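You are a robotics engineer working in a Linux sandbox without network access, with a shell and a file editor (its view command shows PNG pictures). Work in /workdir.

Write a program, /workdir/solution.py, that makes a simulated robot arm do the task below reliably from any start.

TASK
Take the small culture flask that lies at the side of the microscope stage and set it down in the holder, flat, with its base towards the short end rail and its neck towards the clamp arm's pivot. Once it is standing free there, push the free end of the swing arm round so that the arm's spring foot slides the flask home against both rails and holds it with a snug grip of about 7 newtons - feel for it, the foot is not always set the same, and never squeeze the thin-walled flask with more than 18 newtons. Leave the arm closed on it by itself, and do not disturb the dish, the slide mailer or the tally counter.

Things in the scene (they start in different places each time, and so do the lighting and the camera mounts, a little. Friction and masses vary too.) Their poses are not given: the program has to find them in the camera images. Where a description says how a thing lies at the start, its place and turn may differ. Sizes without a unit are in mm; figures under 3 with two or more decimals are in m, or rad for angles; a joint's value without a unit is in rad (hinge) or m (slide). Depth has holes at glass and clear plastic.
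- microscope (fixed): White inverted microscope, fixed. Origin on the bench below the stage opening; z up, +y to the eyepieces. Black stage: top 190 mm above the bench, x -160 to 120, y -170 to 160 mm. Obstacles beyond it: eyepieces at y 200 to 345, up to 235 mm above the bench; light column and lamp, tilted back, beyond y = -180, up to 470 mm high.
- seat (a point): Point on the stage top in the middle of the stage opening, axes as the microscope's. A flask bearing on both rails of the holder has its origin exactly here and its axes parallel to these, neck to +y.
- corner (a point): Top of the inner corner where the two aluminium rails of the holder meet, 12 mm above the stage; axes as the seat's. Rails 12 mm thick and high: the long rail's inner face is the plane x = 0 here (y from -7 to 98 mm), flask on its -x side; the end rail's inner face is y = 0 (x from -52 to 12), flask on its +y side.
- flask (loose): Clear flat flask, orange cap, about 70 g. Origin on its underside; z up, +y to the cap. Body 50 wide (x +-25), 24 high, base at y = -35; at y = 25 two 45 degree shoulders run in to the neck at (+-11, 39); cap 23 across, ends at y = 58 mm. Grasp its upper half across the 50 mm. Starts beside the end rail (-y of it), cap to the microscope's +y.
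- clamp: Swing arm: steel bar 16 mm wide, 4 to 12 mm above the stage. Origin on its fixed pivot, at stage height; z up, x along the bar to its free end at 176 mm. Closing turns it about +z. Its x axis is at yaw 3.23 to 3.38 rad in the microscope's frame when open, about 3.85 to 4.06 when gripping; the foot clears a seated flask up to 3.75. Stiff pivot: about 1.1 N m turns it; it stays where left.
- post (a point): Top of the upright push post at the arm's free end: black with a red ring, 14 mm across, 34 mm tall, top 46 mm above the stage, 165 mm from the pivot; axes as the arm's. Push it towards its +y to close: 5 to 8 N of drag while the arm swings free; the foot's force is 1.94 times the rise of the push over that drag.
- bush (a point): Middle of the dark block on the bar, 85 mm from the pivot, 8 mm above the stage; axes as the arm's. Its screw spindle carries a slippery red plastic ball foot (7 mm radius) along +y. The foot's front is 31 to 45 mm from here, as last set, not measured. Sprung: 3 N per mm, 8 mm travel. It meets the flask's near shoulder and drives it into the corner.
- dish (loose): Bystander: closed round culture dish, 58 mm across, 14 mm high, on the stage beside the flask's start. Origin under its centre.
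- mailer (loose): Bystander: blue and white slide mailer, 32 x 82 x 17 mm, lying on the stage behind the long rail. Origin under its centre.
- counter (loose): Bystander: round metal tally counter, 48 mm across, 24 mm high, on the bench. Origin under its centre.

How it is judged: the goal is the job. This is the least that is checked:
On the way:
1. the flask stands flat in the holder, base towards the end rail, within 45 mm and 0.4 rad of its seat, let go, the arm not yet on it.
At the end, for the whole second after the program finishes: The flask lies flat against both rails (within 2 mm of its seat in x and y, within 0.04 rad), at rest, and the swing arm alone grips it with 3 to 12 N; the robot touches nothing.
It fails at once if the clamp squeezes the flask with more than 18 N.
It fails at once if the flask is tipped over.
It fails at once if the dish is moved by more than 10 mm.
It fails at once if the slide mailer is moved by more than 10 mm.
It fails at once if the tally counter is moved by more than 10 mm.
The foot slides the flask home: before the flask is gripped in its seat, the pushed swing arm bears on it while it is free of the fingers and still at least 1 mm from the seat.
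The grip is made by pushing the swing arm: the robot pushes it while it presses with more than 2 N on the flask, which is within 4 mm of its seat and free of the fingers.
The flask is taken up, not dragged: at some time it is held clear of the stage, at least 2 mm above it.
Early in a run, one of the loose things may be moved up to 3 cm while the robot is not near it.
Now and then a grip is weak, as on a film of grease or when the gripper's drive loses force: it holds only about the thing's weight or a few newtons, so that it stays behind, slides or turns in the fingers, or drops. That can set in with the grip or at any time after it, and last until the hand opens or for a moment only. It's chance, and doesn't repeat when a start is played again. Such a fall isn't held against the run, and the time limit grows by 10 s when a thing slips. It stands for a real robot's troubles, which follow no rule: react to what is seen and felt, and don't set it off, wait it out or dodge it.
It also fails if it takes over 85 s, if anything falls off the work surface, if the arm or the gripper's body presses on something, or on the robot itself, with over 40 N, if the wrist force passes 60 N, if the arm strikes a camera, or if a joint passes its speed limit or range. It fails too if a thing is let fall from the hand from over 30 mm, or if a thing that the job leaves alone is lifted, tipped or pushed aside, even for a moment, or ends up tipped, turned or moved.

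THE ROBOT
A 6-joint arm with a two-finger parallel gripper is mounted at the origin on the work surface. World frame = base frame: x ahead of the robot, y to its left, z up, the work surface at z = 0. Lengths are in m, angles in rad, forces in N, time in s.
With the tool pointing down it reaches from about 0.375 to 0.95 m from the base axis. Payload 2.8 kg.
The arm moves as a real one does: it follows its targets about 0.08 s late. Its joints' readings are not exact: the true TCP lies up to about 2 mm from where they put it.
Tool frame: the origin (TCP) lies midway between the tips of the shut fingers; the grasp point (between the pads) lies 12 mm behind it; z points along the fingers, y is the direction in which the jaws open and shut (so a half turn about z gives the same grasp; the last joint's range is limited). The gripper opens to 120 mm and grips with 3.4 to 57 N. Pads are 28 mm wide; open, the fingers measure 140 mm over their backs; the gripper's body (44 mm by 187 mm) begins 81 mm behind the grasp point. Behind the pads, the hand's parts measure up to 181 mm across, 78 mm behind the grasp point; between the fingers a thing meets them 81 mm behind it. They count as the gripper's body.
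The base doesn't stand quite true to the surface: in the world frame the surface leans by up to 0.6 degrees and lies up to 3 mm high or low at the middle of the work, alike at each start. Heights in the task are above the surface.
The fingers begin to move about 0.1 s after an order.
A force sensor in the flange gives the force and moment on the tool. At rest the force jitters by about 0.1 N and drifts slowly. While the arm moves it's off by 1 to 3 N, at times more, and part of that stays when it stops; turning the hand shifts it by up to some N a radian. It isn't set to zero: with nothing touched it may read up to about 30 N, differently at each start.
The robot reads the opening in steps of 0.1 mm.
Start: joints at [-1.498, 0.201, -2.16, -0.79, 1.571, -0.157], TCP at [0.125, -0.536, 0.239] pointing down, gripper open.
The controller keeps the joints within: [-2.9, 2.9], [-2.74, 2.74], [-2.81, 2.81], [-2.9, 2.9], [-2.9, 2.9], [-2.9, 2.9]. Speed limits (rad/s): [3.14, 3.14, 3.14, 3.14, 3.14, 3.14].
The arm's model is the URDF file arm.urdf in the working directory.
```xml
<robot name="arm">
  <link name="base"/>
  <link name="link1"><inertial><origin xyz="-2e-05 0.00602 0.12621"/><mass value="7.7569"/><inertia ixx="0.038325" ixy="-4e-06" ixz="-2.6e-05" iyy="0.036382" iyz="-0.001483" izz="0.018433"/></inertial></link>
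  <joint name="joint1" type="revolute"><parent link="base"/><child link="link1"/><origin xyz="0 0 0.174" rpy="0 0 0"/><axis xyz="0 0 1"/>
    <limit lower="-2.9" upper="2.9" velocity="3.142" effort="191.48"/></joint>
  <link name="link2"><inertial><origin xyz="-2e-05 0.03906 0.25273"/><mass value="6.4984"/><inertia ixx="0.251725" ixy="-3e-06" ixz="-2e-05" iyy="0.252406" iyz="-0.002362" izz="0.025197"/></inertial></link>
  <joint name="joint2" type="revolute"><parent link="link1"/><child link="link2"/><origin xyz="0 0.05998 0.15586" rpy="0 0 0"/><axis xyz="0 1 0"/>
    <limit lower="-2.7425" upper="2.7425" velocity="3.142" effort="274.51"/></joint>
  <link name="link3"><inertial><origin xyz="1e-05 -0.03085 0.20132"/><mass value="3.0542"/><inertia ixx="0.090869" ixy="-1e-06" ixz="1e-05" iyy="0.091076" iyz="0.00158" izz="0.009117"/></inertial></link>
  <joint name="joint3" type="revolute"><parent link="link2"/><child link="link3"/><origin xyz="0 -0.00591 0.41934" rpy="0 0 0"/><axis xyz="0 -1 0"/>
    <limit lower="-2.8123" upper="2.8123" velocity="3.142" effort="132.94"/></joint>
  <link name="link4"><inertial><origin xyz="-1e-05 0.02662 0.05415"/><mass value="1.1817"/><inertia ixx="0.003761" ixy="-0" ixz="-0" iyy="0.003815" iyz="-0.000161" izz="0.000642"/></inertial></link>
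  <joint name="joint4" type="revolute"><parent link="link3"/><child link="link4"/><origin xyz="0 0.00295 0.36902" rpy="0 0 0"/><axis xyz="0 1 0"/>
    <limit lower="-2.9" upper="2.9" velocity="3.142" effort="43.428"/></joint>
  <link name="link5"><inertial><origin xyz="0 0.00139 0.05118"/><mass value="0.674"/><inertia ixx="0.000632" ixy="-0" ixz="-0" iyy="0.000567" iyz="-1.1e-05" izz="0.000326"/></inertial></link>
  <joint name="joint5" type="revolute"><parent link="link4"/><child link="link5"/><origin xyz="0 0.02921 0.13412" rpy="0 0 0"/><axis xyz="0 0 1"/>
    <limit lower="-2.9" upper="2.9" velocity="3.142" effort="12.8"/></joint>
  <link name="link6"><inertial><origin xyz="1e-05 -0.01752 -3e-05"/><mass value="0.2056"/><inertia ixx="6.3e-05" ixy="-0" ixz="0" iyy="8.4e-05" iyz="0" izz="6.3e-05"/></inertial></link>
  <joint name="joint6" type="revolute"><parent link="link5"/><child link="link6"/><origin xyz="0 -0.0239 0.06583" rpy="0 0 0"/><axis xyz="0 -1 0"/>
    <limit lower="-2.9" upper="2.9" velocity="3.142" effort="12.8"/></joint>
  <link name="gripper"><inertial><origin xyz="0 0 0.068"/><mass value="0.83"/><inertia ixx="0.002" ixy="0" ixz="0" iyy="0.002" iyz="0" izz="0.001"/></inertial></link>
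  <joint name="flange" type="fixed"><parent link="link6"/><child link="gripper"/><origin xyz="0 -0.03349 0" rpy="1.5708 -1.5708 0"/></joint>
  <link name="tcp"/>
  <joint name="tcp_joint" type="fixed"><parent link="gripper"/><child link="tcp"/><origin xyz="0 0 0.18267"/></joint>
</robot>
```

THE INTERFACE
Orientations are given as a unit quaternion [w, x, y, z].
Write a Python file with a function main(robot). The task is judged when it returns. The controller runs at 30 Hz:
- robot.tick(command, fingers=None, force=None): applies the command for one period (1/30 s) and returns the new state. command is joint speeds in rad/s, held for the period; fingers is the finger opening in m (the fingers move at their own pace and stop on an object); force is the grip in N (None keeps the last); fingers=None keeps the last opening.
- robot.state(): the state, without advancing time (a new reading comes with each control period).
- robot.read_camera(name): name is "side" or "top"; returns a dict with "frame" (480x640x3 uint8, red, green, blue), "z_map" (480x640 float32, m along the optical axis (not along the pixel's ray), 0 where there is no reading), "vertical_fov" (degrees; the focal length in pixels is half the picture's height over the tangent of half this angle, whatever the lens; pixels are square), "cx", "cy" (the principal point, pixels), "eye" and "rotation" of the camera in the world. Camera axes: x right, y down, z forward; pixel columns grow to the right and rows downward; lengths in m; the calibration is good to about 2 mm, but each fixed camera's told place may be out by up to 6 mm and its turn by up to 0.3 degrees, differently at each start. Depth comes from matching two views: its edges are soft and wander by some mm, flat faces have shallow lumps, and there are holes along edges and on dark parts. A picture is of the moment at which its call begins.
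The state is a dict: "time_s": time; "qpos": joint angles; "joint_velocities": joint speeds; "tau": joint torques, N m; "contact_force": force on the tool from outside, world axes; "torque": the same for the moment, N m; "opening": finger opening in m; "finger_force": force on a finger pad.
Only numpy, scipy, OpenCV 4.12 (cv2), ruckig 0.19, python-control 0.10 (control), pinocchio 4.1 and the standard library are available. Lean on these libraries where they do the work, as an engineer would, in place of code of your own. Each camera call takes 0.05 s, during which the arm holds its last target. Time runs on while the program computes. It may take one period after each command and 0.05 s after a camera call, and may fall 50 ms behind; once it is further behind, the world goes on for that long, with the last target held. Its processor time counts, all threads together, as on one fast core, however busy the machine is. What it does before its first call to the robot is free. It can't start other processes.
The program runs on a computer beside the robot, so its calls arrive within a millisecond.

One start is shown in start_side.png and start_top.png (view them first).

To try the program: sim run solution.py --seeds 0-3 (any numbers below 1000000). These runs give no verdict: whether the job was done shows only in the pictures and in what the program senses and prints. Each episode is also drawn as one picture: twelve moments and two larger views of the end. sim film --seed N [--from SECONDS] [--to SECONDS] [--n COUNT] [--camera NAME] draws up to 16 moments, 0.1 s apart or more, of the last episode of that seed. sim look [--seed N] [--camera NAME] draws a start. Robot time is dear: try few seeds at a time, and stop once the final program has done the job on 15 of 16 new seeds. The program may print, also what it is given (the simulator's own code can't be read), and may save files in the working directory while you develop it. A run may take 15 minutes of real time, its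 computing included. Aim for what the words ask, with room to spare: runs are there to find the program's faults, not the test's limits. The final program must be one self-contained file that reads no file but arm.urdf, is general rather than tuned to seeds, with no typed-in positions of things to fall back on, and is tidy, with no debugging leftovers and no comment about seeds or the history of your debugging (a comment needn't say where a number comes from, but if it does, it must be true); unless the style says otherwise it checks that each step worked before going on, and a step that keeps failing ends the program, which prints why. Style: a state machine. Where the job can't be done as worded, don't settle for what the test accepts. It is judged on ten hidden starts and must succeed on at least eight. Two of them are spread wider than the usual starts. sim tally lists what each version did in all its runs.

View /workdir/start_side.png

View /workdir/start_top.png

```bash
cd /workdir; ls -la; sim --help; sim run --help; sim look --help; sim film --help; nproc; python3 -c "import matplotlib; print('mpl')"
```

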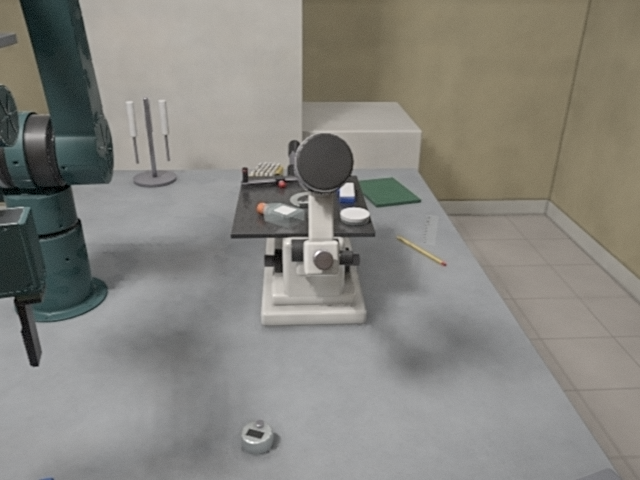

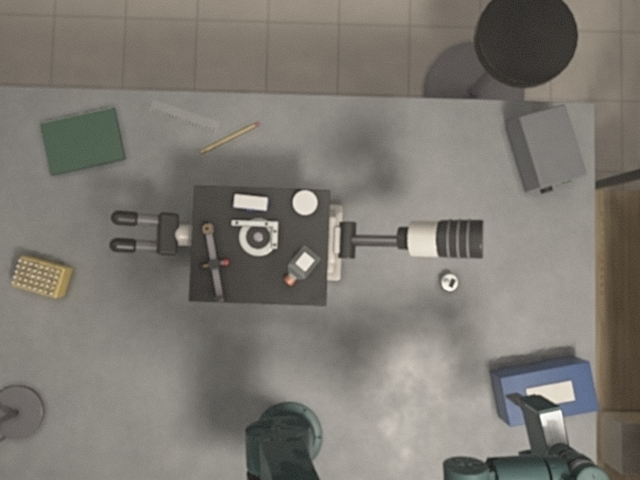

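```text
total 756
drwxr-xr-x  3 agent agent   4096 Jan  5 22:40 .
drwxr-xr-x 23 root  root    4096 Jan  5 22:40 ..
-rw-r--r--  1 agent agent   3051 Jan  1  1970 arm.urdf
drwxr-xr-x  2 agent agent   4096 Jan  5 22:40 pics
-rw-r--r--  1 agent agent 363331 Jan  1  1970 start_side.png
-rw-r--r--  1 agent agent 389346 Jan  1  1970 start_top.png
usage: sim [-h] {run,look,film,tally} ...

positional arguments:
  {run,look,film,tally}

options:
  -h, --help            show this help message and exit
usage: sim run [-h] [--seeds SEEDS] [--film] program

positional arguments:
  program

options:
  -h, --help     show this help message and exit
  --seeds SEEDS
  --film
usage: sim look [-h] [--seed SEED] [--camera CAMERA]

options:
  -h, --help       show this help message and exit
  --seed SEED
  --camera CAMERA
usage: sim film [-h] [--seed SEED] [--from START] [--to STOP] [--n N]
                [--camera CAMERA]

options:
  -h, --help       show this help message and exit
  --seed SEED
  --from START
  --to STOP
  --n N
  --camera CAMERA
4
mpl
```

```bash
cd /workdir; mkdir -p data dev; cat > dev/cap.py <<'E'
import numpy as np, pickle, time
def main(robot):
    s=robot.state()
    d={'top':[robot.read_camera('top') for _ in range(6)],'side':[robot.read_camera('side') for _ in range(6)],'s':s}
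    tag='%.5f'%d['top'][0]['eye'][0]
    pickle.dump(d,open('data/c_%s.pkl'%tag,'wb'))
    print(tag,s)
    for n in ('top','side'):
        print({k:v for k,v in d[n][0].items() if k not in('frame','z_map')})
E
sim run dev/cap.py --seeds 0-7; ls data pics; sim tally
```

```text
seed 0: ran (1.9 s)
  peaks (forces smoothed over 0.04 s; joint_speed as a share of its limit): {'wrist_N': 0.26, 'joint_speed': 0.0}
  printed:
    0.49133 {'time_s': 0.0, 'qpos': array([-1.49845895,  0.20095479, -2.16694583, -0.78567141,  1.57074284,
           -0.15740533]), 'joint_velocities': array([-1.25852530e-04, -7.29439398e-05, -1.05106515e-03, -1.29747328e-03,
           -1.34066209e-03,  2.22561480e-04]), 'tau': array([ 1.32038846e-01, -4.13322288e+01,  1.51871451e+01, -3.80083509e+00,
            7.45316174e-03,  2.17889373e-03]), 'contact_force': array([ 3.36655895,  5.86875454, -9.79177605]), 'torque': array([ 0.20096362, -0.02011908,  0.05755583]), 'finger_force': 0.0, 'opening': 0.120089}
    {'vertical_fov': 54.10258566973289, 'cx': 317.81875211888223, 'cy': 234.97282395114846, 'eye': array([ 0.49133355, -0.05944061,  1.30559805]), 'rotation': array([ 0.02122843, -0.70418677,  0.70929616, -0.02386037])}
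    {'vertical_fov': 46.19852607705564, 'cx': 325.83909951222233, 'cy': 239.54028141583842, 'eye': array([ 0.4897161 , -1.08830628,  0.64794248]), 'rotation': array([-0.53253259,  0.84561183, -0.02999037,  0.02121944])}
seed 1: ran (1.9 s)
  peaks (forces smoothed over 0.04 s; joint_speed as a share of its limit): {'wrist_N': 0.26, 'joint_speed': 0.0}
  printed:
    0.47393 {'time_s': 0.0, 'qpos': array([-1.4984562 ,  0.2009573 , -2.16694965, -0.78567414,  1.57074361,
           -0.15739808]), 'joint_velocities': array([-5.97280992e-04,  2.59380247e-04, -9.50517585e-04, -1.04211847e-03,
           -2.88238377e-05,  8.17395938e-04]), 'tau': array([ 1.33228401e-01, -4.13394220e+01,  1.51898601e+01, -3.80002045e+00,
            1.35148664e-02,  5.09297676e-03]), 'contact_force': array([ 0.70770025, -6.02391   , -2.53651821]), 'torque': array([ 0.01502603, -0.00295291,  0.019451  ]), 'finger_force': 0.0, 'opening': 0.120089}
    {'vertical_fov': 54.10258566973289, 'cx': 317.81875211888223, 'cy': 234.97282395114846, 'eye': array([ 0.47393108, -0.04883933,  1.3267287 ]), 'rotation': array([ 0.02605992, -0.69946068,  0.71372413, -0.02595202])}
    {'vertical_fov': 46.19852607705564, 'cx': 325.83909951222233, 'cy': 239.54028141583842, 'eye': array([ 0.48935352, -1.07395774,  0.66234325]), 'rotation': array([-0.52668806,  0.84877608, -0.04544401,  0.01066245])}
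seed 2: ran (1.9 s)
  peaks (forces smoothed over 0.04 s; joint_speed as a share of its limit): {'wrist_N': 0.26, 'joint_speed': 0.0}
  printed:
    0.48539 {'time_s': 0.0, 'qpos': array([-1.49845251,  0.2009574 , -2.16694789, -0.78567167,  1.57074063,
           -0.15739588]), 'joint_velocities': array([-6.82294419e-04, -1.66254078e-04,  6.51503653e-05, -7.67778015e-04,
           -3.59150592e-04, -2.78713894e-04]), 'tau': array([ 1.32058553e-01, -4.13442574e+01,  1.51869307e+01, -3.80094445e+00,
            7.95090901e-03, -3.96672205e-03]), 'contact_force': array([-0.25708896, -1.94272512, -8.51722061]), 'torque': array([ 0.03348748, -0.13084289,  0.02953133]), 'finger_force': 0.0, 'opening': 0.120089}
    {'vertical_fov': 54.10258566973289, 'cx': 317.81875211888223, 'cy': 234.97282395114846, 'eye': array([ 0.48538634, -0.03187684,  1.33195884]), 'rotation': array([-0.01510376,  0.71213322, -0.70107438,  0.03365807])}
    {'vertical_fov': 46.19852607705564, 'cx': 325.83909951222233, 'cy': 239.54028141583842, 'eye': array([ 0.48573379, -1.06999686,  0.68411256]), 'rotation': array([-0.51608938,  0.85546778, -0.03436483,  0.0254106 ])}
seed 3: ran (1.9 s)
  peaks (forces smoothed over 0.04 s; joint_speed as a share of its limit): {'wrist_N': 0.26, 'joint_speed': 0.0}
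  printed:
    0.49842 {'time_s': 0.0, 'qpos': array([-1.49845517,  0.2009569 , -2.16695063, -0.78567198,  1.5707473 ,
           -0.15739952]), 'joint_velocities': array([-0.00079456,  0.00047982, -0.00029376, -0.00063207, -0.0009069 ,
           -0.00011862]), 'tau': array([ 1.27467356e-01, -4.13523813e+01,  1.51856949e+01, -3.79479023e+00,
            1.05394662e-02, -8.01972178e-04]), 'contact_force': array([2.90053001, 0.27768494, 0.83603301]), 'torque': array([-0.00707326, -0.03689111,  0.02653991]), 'finger_force': 0.0, 'opening': 0.120089}
    {'vertical_fov': 54.10258566973289, 'cx': 317.81875211888223, 'cy': 234.97282395114846, 'eye': array([ 0.49842042, -0.04867388,  1.33282808]), 'rotation': array([-0.01674146,  0.71512744, -0.69870734,  0.01097835])}
    {'vertical_fov': 46.19852607705564, 'cx': 325.83909951222233, 'cy': 239.54028141583842, 'eye': array([ 0.46926611, -1.06445094,  0.64870593]), 'rotation': array([-0.53055583,  0.84666586, -0.03317583,  0.02380731])}
seed 4: ran (1.9 s)
  peaks (forces smoothed over 0.04 s; joint_speed as a share of its limit): {'wrist_N': 0.26, 'joint_speed': 0.0}
  printed:
    0.47500 {'time_s': 0.0, 'qpos': array([-1.49845556,  0.20095742, -2.16694867, -0.78566978,  1.57074418,
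           -0.15739971]), 'joint_velocities': array([-0.00054126,  0.00030064, -0.00056228, -0.00131805, -0.00108688,
            0.00038472]), 'tau': array([ 1.31101898e-01, -4.13485136e+01,  1.51856703e+01, -3.79876910e+00,
            3.04514134e-03, -3.01711624e-03]), 'contact_force': array([-7.54690819, -0.89442299, -2.13152867]), 'torque': array([-0.04333567,  0.20941436,  0.07344469]), 'finger_force': 0.0, 'opening': 0.120089}
    {'vertical_fov': 54.10258566973289, 'cx': 317.81875211888223, 'cy': 234.97282395114846, 'eye': array([ 0.47500381, -0.06193761,  1.33013018]), 'rotation': array([-0.03227115,  0.71059744, -0.70250347,  0.02233221])}
    {'vertical_fov': 46.19852607705564, 'cx': 325.83909951222233, 'cy': 239.54028141583842, 'eye': array([ 0.50505801, -1.10108109,  0.6768461 ]), 'rotation': array([-0.52723665,  0.84954806, -0.01532192,  0.00740606])}
seed 5: ran (1.9 s)
  peaks (forces smoothed over 0.04 s; joint_speed as a share of its limit): {'wrist_N': 0.26, 'joint_speed': 0.0}
  printed:
    0.48384 {'time_s': 0.0, 'qpos': array([-1.49845497,  0.20095451, -2.16694938, -0.78567616,  1.5707447 ,
           -0.15740316]), 'joint_velocities': array([-0.00028151,  0.00085868, -0.00070073, -0.00162221, -0.00056212,
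            0.00021184]), 'tau': array([ 1.31644495e-01, -4.13585674e+01,  1.51801760e+01, -3.79624078e+00,
            1.57285643e-03,  2.53853326e-03]), 'contact_force': array([ 1.09263133, -6.81174573, -1.42241986]), 'torque': array([-0.46551532, -0.03002663, -0.21957123]), 'finger_force': 0.0, 'opening': 0.120089}
    {'vertical_fov': 54.10258566973289, 'cx': 317.81875211888223, 'cy': 234.97282395114846, 'eye': array([ 0.48384033, -0.03700845,  1.31772555]), 'rotation': array([ 0.01400549, -0.70124561,  0.71224512, -0.02766462])}
    {'vertical_fov': 46.19852607705564, 'cx': 325.83909951222233, 'cy': 239.54028141583842, 'eye': array([ 0.47240559, -1.07726126,  0.66787609]), 'rotation': array([-0.5336243 ,  0.84432385, -0.04676202,  0.01325315])}
seed 6: ran (1.9 s)
  peaks (forces smoothed over 0.04 s; joint_speed as a share of its limit): {'wrist_N': 0.26, 'joint_speed': 0.0}
  printed:
    0.51102 {'time_s': 0.0, 'qpos': array([-1.49845919,  0.20095406, -2.16694948, -0.78567316,  1.57073972,
           -0.15739635]), 'joint_velocities': array([-0.00083529,  0.00072697, -0.00031815, -0.00137187, -0.00099063,
            0.00043558]), 'tau': array([ 1.29396141e-01, -4.13490925e+01,  1.51865678e+01, -3.79362848e+00,
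            1.32007522e-02,  2.43758701e-03]), 'contact_force': array([-2.81500759,  8.00083544,  0.84088688]), 'torque': array([ 0.24879679,  0.10603497, -0.21247696]), 'finger_force': 0.0, 'opening': 0.120089}
    {'vertical_fov': 54.10258566973289, 'cx': 317.81875211888223, 'cy': 234.97282395114846, 'eye': array([ 0.51101853, -0.06300304,  1.32003647]), 'rotation': array([-0.01563416,  0.71142775, -0.70235288,  0.0180712 ])}
    {'vertical_fov': 46.19852607705564, 'cx': 325.83909951222233, 'cy': 239.54028141583842, 'eye': array([ 0.4899332 , -1.08772614,  0.6612023 ]), 'rotation': array([-0.53493247,  0.84446397, -0.01400491,  0.02305918])}
seed 7: ran (1.9 s)
  peaks (forces smoothed over 0.04 s; joint_speed as a share of its limit): {'wrist_N': 0.26, 'joint_speed': 0.0}
  printed:
    0.47065 {'time_s': 0.0, 'qpos': array([-1.49845819,  0.20095751, -2.16695006, -0.78567722,  1.57074421,
           -0.15740227]), 'joint_velocities': array([-0.0007386 ,  0.00016496, -0.00033235, -0.00095235, -0.00020695,
           -0.0001715 ]), 'tau': array([ 1.30959461e-01, -4.13429078e+01,  1.51821216e+01, -3.78839707e+00,
            3.74768647e-03, -7.64396544e-03]), 'contact_force': array([ 1.71915277, -5.58329978,  0.54666782]), 'torque': array([-0.12814908, -0.04707991, -0.05153285]), 'finger_force': 0.0, 'opening': 0.120089}
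    {'vertical_fov': 54.10258566973289, 'cx': 317.81875211888223, 'cy': 234.97282395114846, 'eye': array([ 0.47064898, -0.05828816,  1.31077372]), 'rotation': array([-0.03191988,  0.71685004, -0.696149  ,  0.02199334])}
    {'vertical_fov': 46.19852607705564, 'cx': 325.83909951222233, 'cy': 239.54028141583842, 'eye': array([ 0.47137578, -1.09253777,  0.66847422]), 'rotation': array([-0.52537127,  0.84969727, -0.04384972,  0.00876193])}
8 run
data:
c_0.47065.pkl
c_0.47393.pkl
c_0.47500.pkl
c_0.48384.pkl
c_0.48539.pkl
c_0.49133.pkl
c_0.49842.pkl
c_0.51102.pkl

pics:
version 1, dev/cap.py: 8 runs, on seeds 0-7; peak wrist force 0 N, highest fall 0 mm, largest shift of a thing to be left alone 0 mm
The program as it stands hasn't run.
```

```bash
cd /workdir/data; i=0; for t in 0.49133 0.47393 0.48539 0.49842 0.47500 0.48384 0.51102 0.47065; do mv c_$t.pkl s$i.pkl; i=$((i+1)); done; cd ..
cat > dev/v.py <<'E'
import numpy as np,pickle,cv2
from scipy.spatial.transform import Rotation as Ro
def load(i): return pickle.load(open(f'/workdir/data/s{i}.pkl','rb'))
def cam(c):
    q=c['rotation'];R=Ro.from_quat([*q[1:],q[0]]).as_matrix();f=240/np.tan(np.radians(c['vertical_fov'])/2)
    return R,f
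def proj(c,P):
    R,f=cam(c);p=(P-c['eye'])@R
    return np.stack([c['cx']+f*p[...,0]/p[...,2],c['cy']+f*p[...,1]/p[...,2]],-1)
def cloud(c,z):
    R,f=cam(c);v,u=np.mgrid[:480,:640]
    return np.stack([(u-c['cx'])/f*z,(v-c['cy'])/f*z,z],-1)@R.T+c['eye']
if __name__=='__main__':
    T=[];S=[];Z=[]
    for i in range(8):
        d=load(i)
        im=np.mean([c['frame'] for c in d['top']],0).astype(np.uint8)
        P=cloud(d['top'][0],d['top'][0]['z_map'])
        m=(abs(P[...,2]-.19)<.01)&(P[...,0]>.25)&(abs(P[...,1])<.35)&(P[...,0]<.8)
        v,u=np.nonzero(m);u=int(np.median(u));v=int(np.median(v))
        T.append(cv2.resize(im[v-80:v+80,u-90:u+90],None,fx=4,fy=4,interpolation=cv2.INTER_CUBIC))
        z=cv2.applyColorMap(np.clip((P[...,2]-.17)/.07*255,0,255).astype(np.uint8),cv2.COLORMAP_JET);z[d['top'][0]['z_map']==0]=0
        Z.append(cv2.resize(z[v-80:v+80,u-90:u+90,::-1],None,fx=4,fy=4,interpolation=0))
        im=np.mean([c['frame'] for c in d['side']],0).astype(np.uint8)
        u,v=proj(d['side'][0],np.median(P[m],0)).astype(int)
        S.append(cv2.resize(im[v-60:v+60,u-90:u+90],None,fx=4,fy=4,interpolation=cv2.INTER_CUBIC))
    for n,A in (('T',T),('S',S),('Z',Z)):
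        cv2.imwrite(f'pics/{n}.png',np.vstack([np.hstack(A[0:3]),np.hstack(A[3:6])])[...,::-1])
E
python3 dev/v.py
```

View /workdir/pics/T.png

View /workdir/pics/Z.png

View /workdir/pics/S.png

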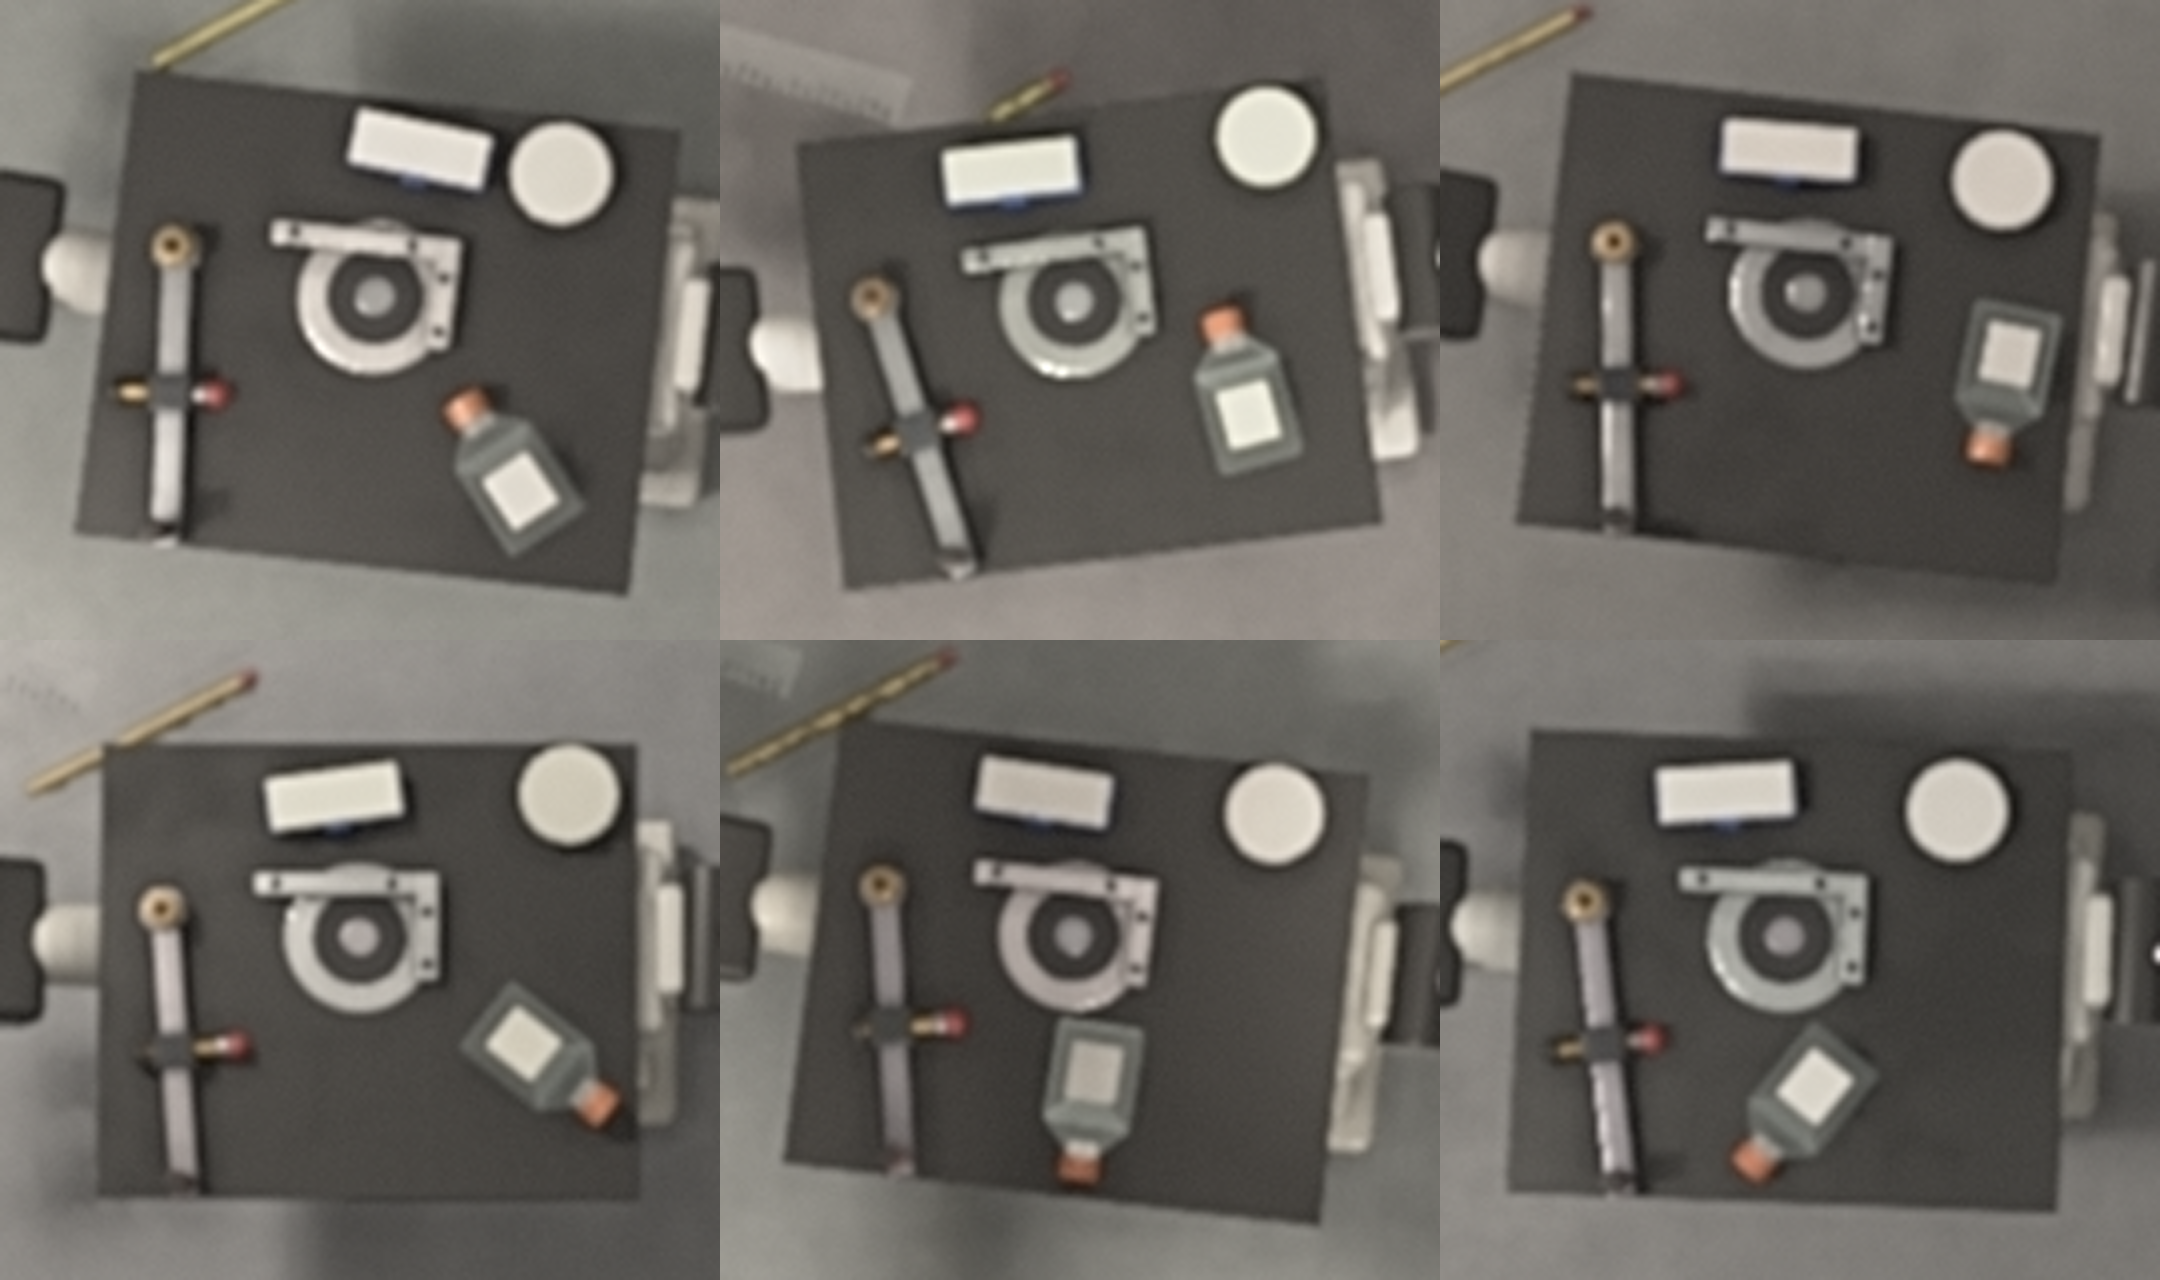

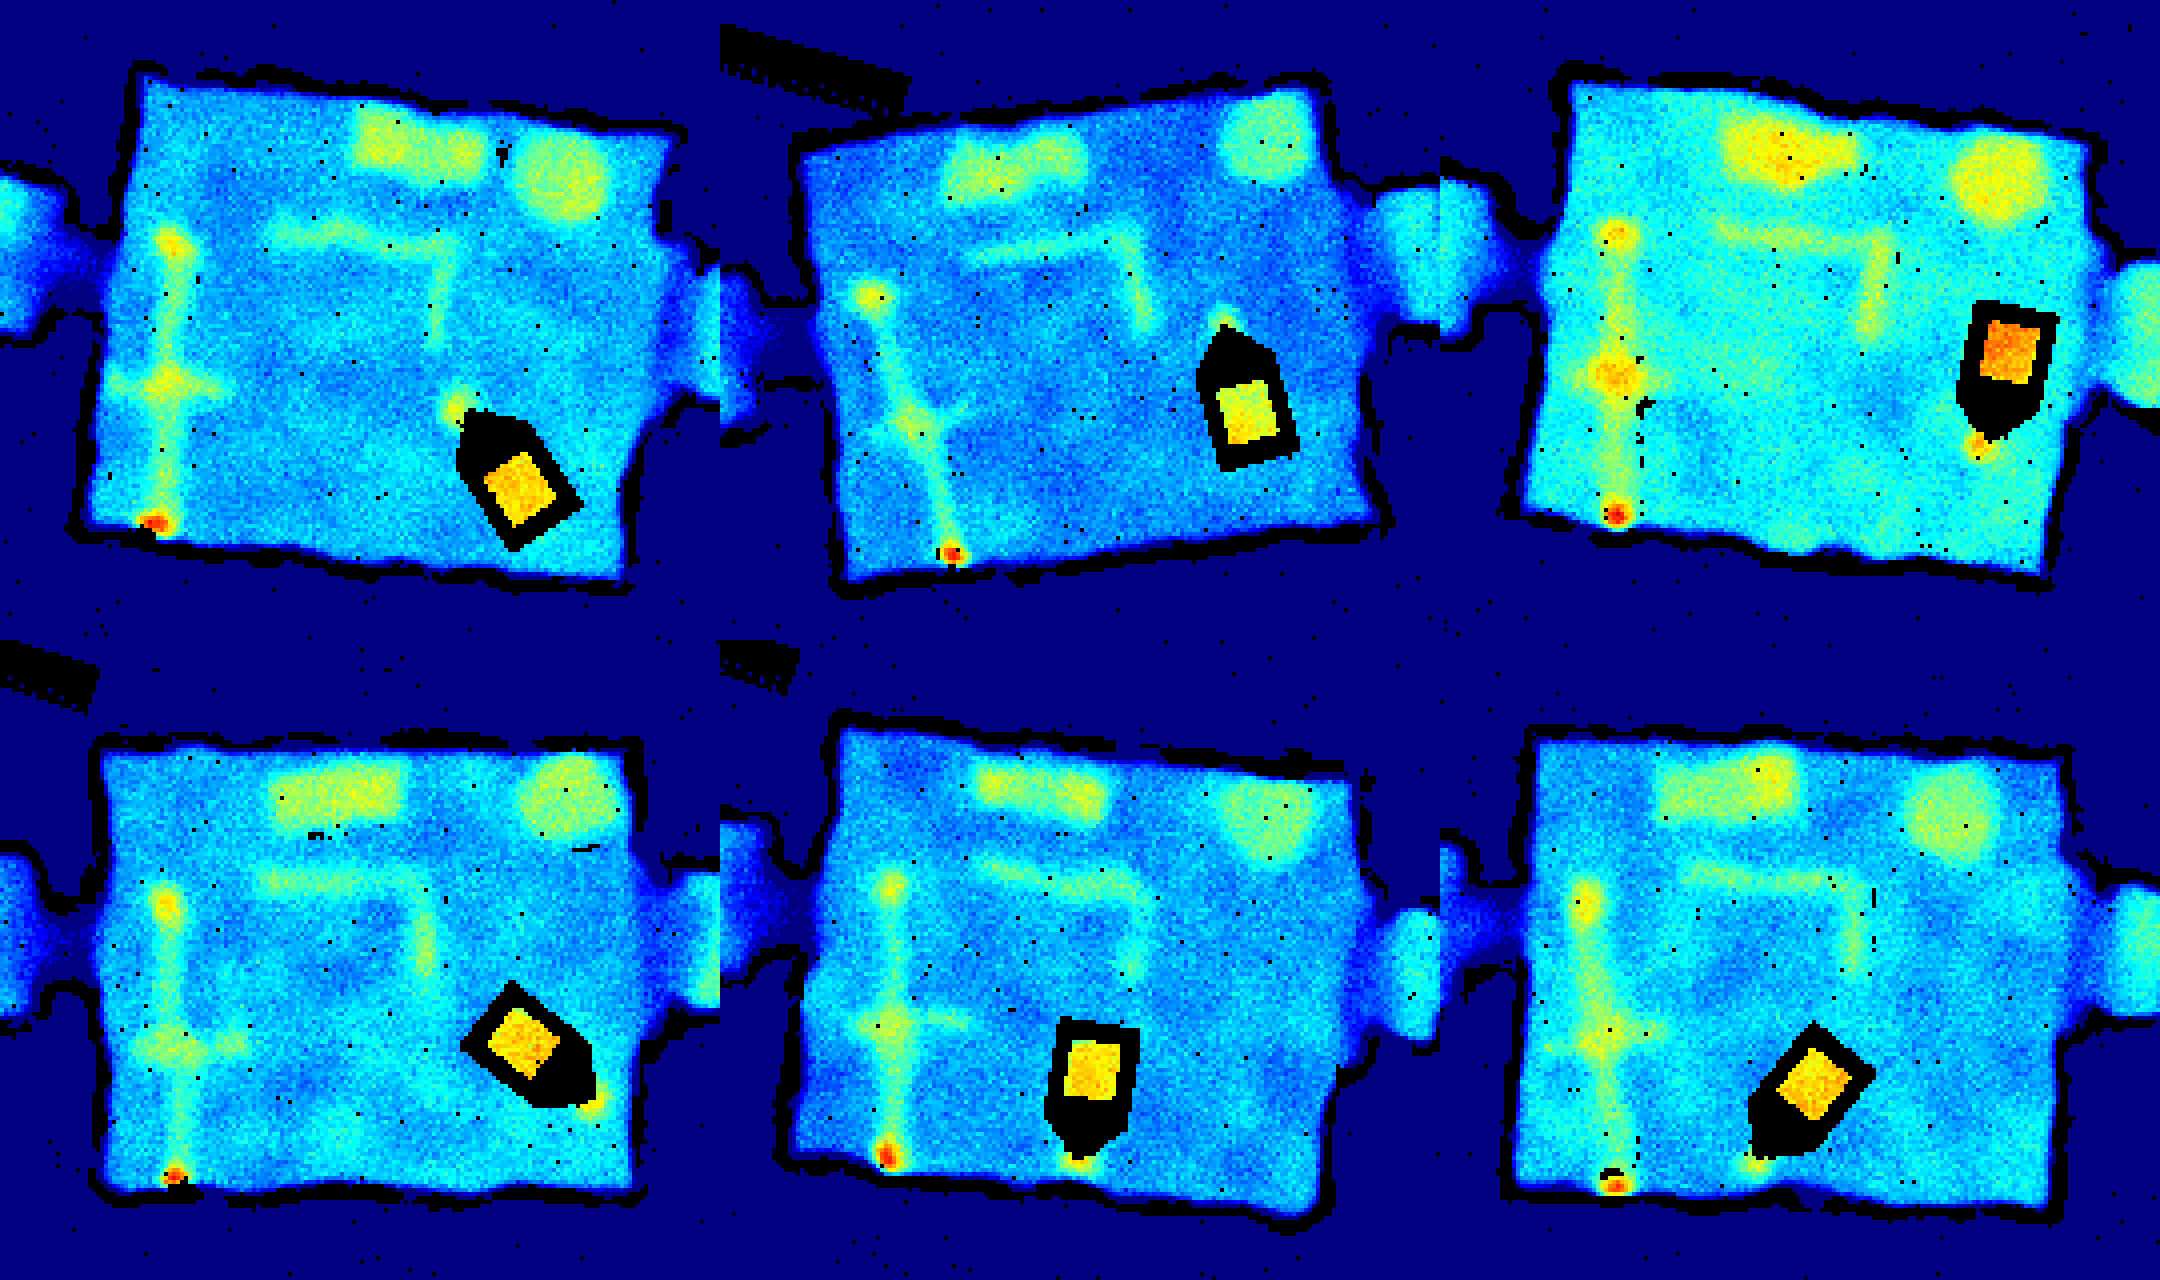

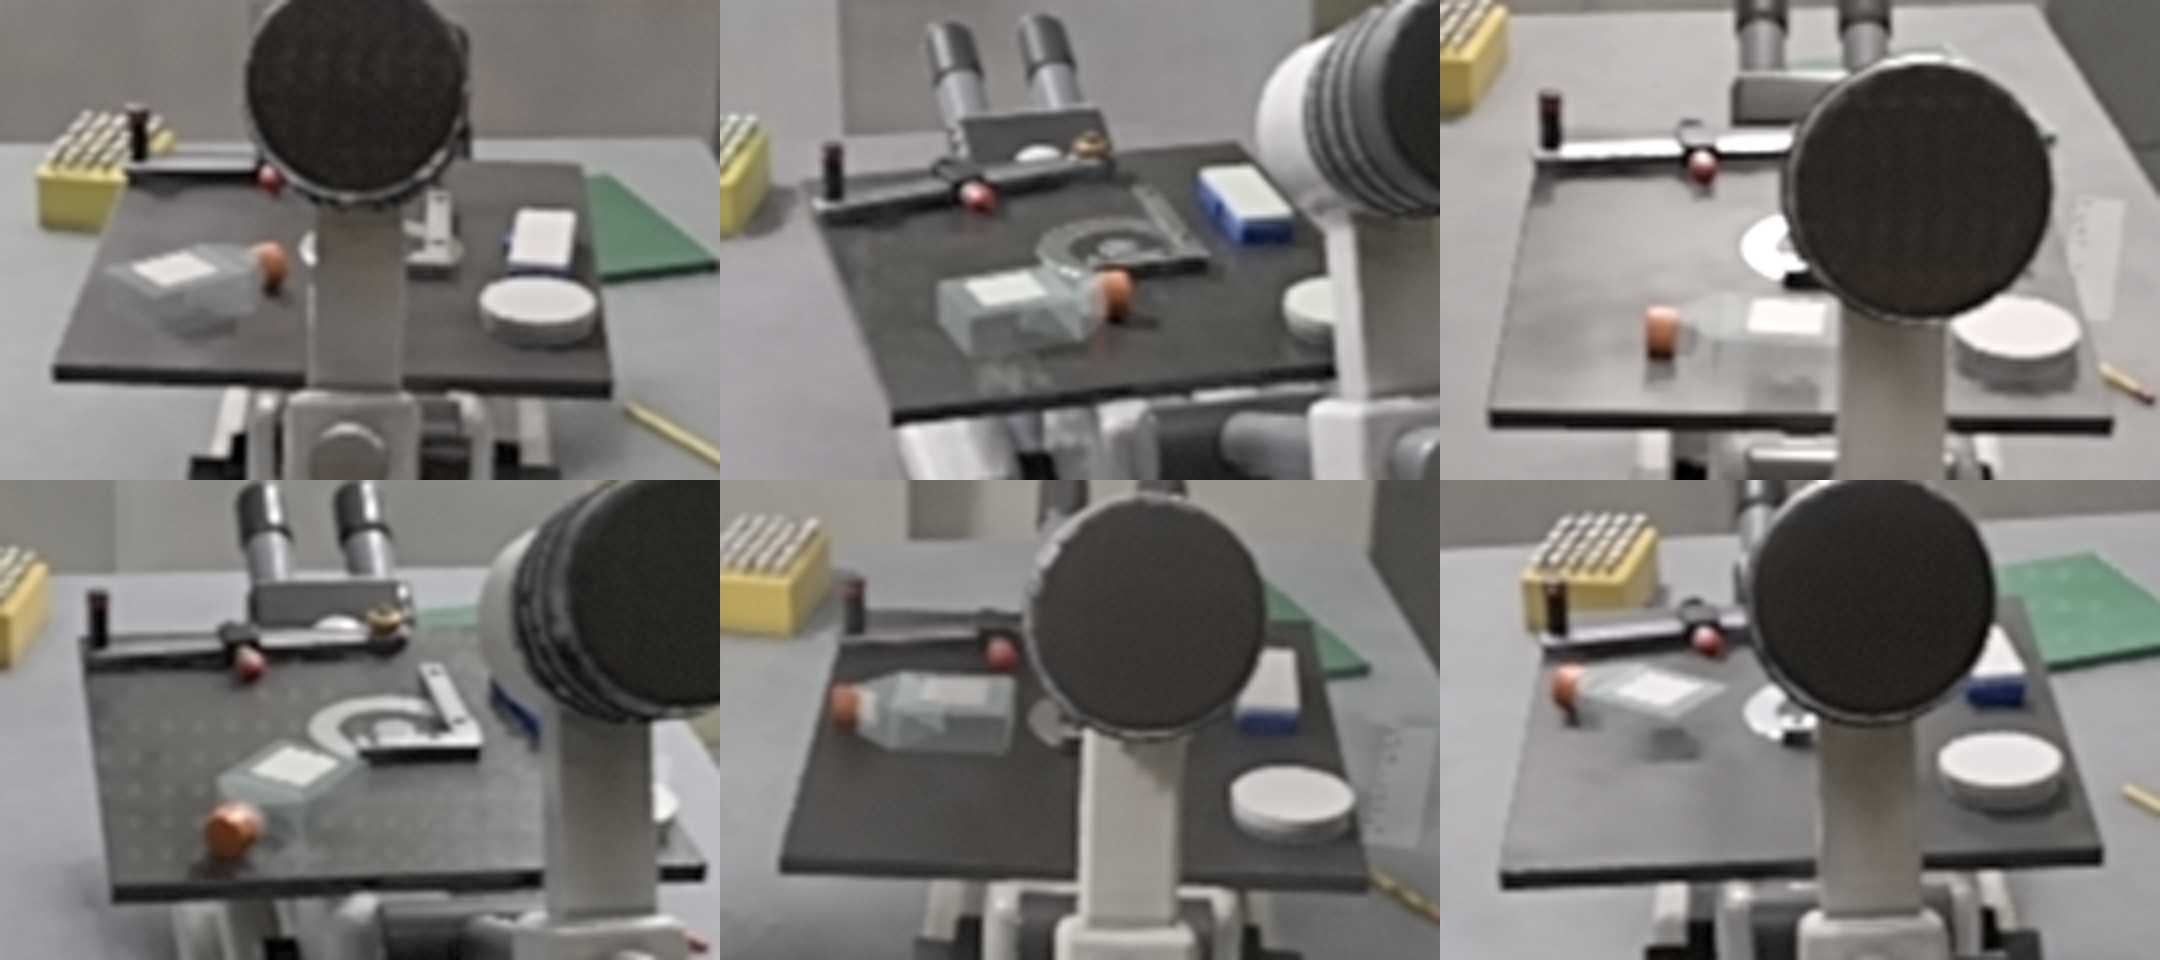

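```bash
cd /workdir; cat > dev/g.py <<'E'
from v import *
from scipy import ndimage as nd, optimize as op
import matplotlib; matplotlib.use('Agg'); import matplotlib.pyplot as plt
def W(p,P):
    c,s=np.cos(p[2]),np.sin(p[2]);P=np.asarray(P,float)
    return np.stack([p[0]+c*P[...,0]-s*P[...,1],p[1]+s*P[...,0]+c*P[...,1],p[3]+P[...,2]],-1)
def samp(im,uv): return nd.map_coordinates(im,[uv[...,1],uv[...,0]],order=3)
R=[];fig,ax=plt.subplots(2,1,figsize=(14,12))
for i in range(8):
    d=load(i);c=d['top'][0];im=np.mean([k['frame'] for k in d['top']],0);g=im.mean(2)
    P=cloud(c,c['z_map']);m=((abs(P[...,2]-.2)<.03)).astype(np.uint8)
    m=nd.binary_fill_holes(m).astype(np.uint8);m=cv2.morphologyEx(m,cv2.MORPH_OPEN,np.ones((61,61),np.uint8))
    (cx,cy),(w,h),a=cv2.minAreaRect(P[(m>0)&(abs(P[...,2]-.2)<.03)][:,:2].astype(np.float32));a=np.radians((a+45)%90-45)
    p=np.array([cx,cy,a,.19]);p[:2]=W(p,[.02,.005,0])[:2]
    t=np.linspace(.05,.95,40)[:,None];C=np.array([[-160,-170,0],[120,-170,0],[120,160,0],[-160,160,0]])/1e3
    E=np.vstack([C[k]+(C[(k+1)%4]-C[k])*t for k in range(4)]);N=np.repeat([[0,-1,0],[1,0,0],[0,1,0],[-1,0,0]],40,0)
    for r in (.015,.006,.004):
        s=np.arange(-r,r,.0001);Q=W(p,E[:,None]+N[:,None]*s[None,:,None]);I=np.gradient(samp(g,proj(c,Q)),axis=1);k=I.argmax(1)
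        uv=proj(c,Q[np.arange(160),k]);n=proj(c,W(p,E+N*.001))-proj(c,W(p,E));n/=(n**2).sum(1)[:,None]
        o=op.least_squares(lambda p:((proj(c,W(p,E))-uv)*n).sum(1),p,loss='cauchy',f_scale=.5);p=o.x
    print(i,p.round(4),np.median(abs(o.fun)).round(2),np.median(o.fun.reshape(4,40),1).round(2),np.median(P[m>0][:,2]))
    y,x=np.mgrid[.17:-.18:-.0005,-.18:.13:.0005]
    uv=proj(c,W(p,np.stack([x,y,x*0+.012],-1))).astype(np.float32)
    R.append(cv2.remap(im.astype(np.float32),uv,None,cv2.INTER_CUBIC))
    for cc in (c,d['side'][0]):
        P=cloud(cc,cc['z_map'])[cc['z_map']>0];L=W([0,0,-p[2],0],P-[p[0],p[1],0]);L=L[(abs(L[:,0])<.12)&(abs(L[:,1])<.6)&(L[:,2]>.15)&(L[:,2]<.6)]
        ax[0].plot(L[:,1],L[:,2],',');L=L[L[:,2]>.24];ax[1].plot(L[:,1],L[:,0],',')
for a in ax:a.grid();a.set_aspect(1)
plt.savefig('pics/o.png')
plt.figure(figsize=(14,14));plt.imshow(np.clip(np.mean(R,0)/255,0,1),extent=[-180.25,129.75,-179.75,170.25]);plt.xticks(range(-180,130,10),rotation=90);plt.yticks(range(-180,170,10));plt.grid(alpha=.2);plt.xlim(-180,70);plt.ylim(-80,170);plt.tight_layout();plt.savefig('pics/m.png')
E
python3 dev/g.py
```

View /workdir/pics/m.png

View /workdir/pics/o.png

```text
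0 [ 0.6003  0.0919 -0.1193  0.1873] 0.31 [-0.23  0.29 -0.09  0.14] 0.19247311687361734
1 [0.6675 0.0923 0.1073 0.1821] 0.42 [-0.07  0.08 -0.11  0.19] 0.1898235605185884
2 [ 0.6456 -0.0468 -0.0986  0.186 ] 0.45 [-0.02  0.03 -0.03 -0.07] 0.1975989319059963
3 [0.6542 0.0157 0.0193 0.1885] 0.48 [ 0.32 -0.11  0.19 -0.28] 0.19306941496441066
4 [ 0.634   0.0071 -0.1054  0.1809] 0.36 [-0.09  0.17 -0.08  0.21] 0.1912834375846073
5 [ 0.56    0.0102 -0.0554  0.1834] 0.4 [-0.1   0.01 -0.08  0.06] 0.19316704224671244
6 [ 0.6264 -0.1148 -0.0257  0.1863] 0.4 [-0.1   0.15 -0.1   0.26] 0.2009386152126711
7 [ 0.6237  0.0553 -0.0612  0.1856] 0.46 [ 0.   -0.01 -0.11  0.09] 0.18285058603524562
```

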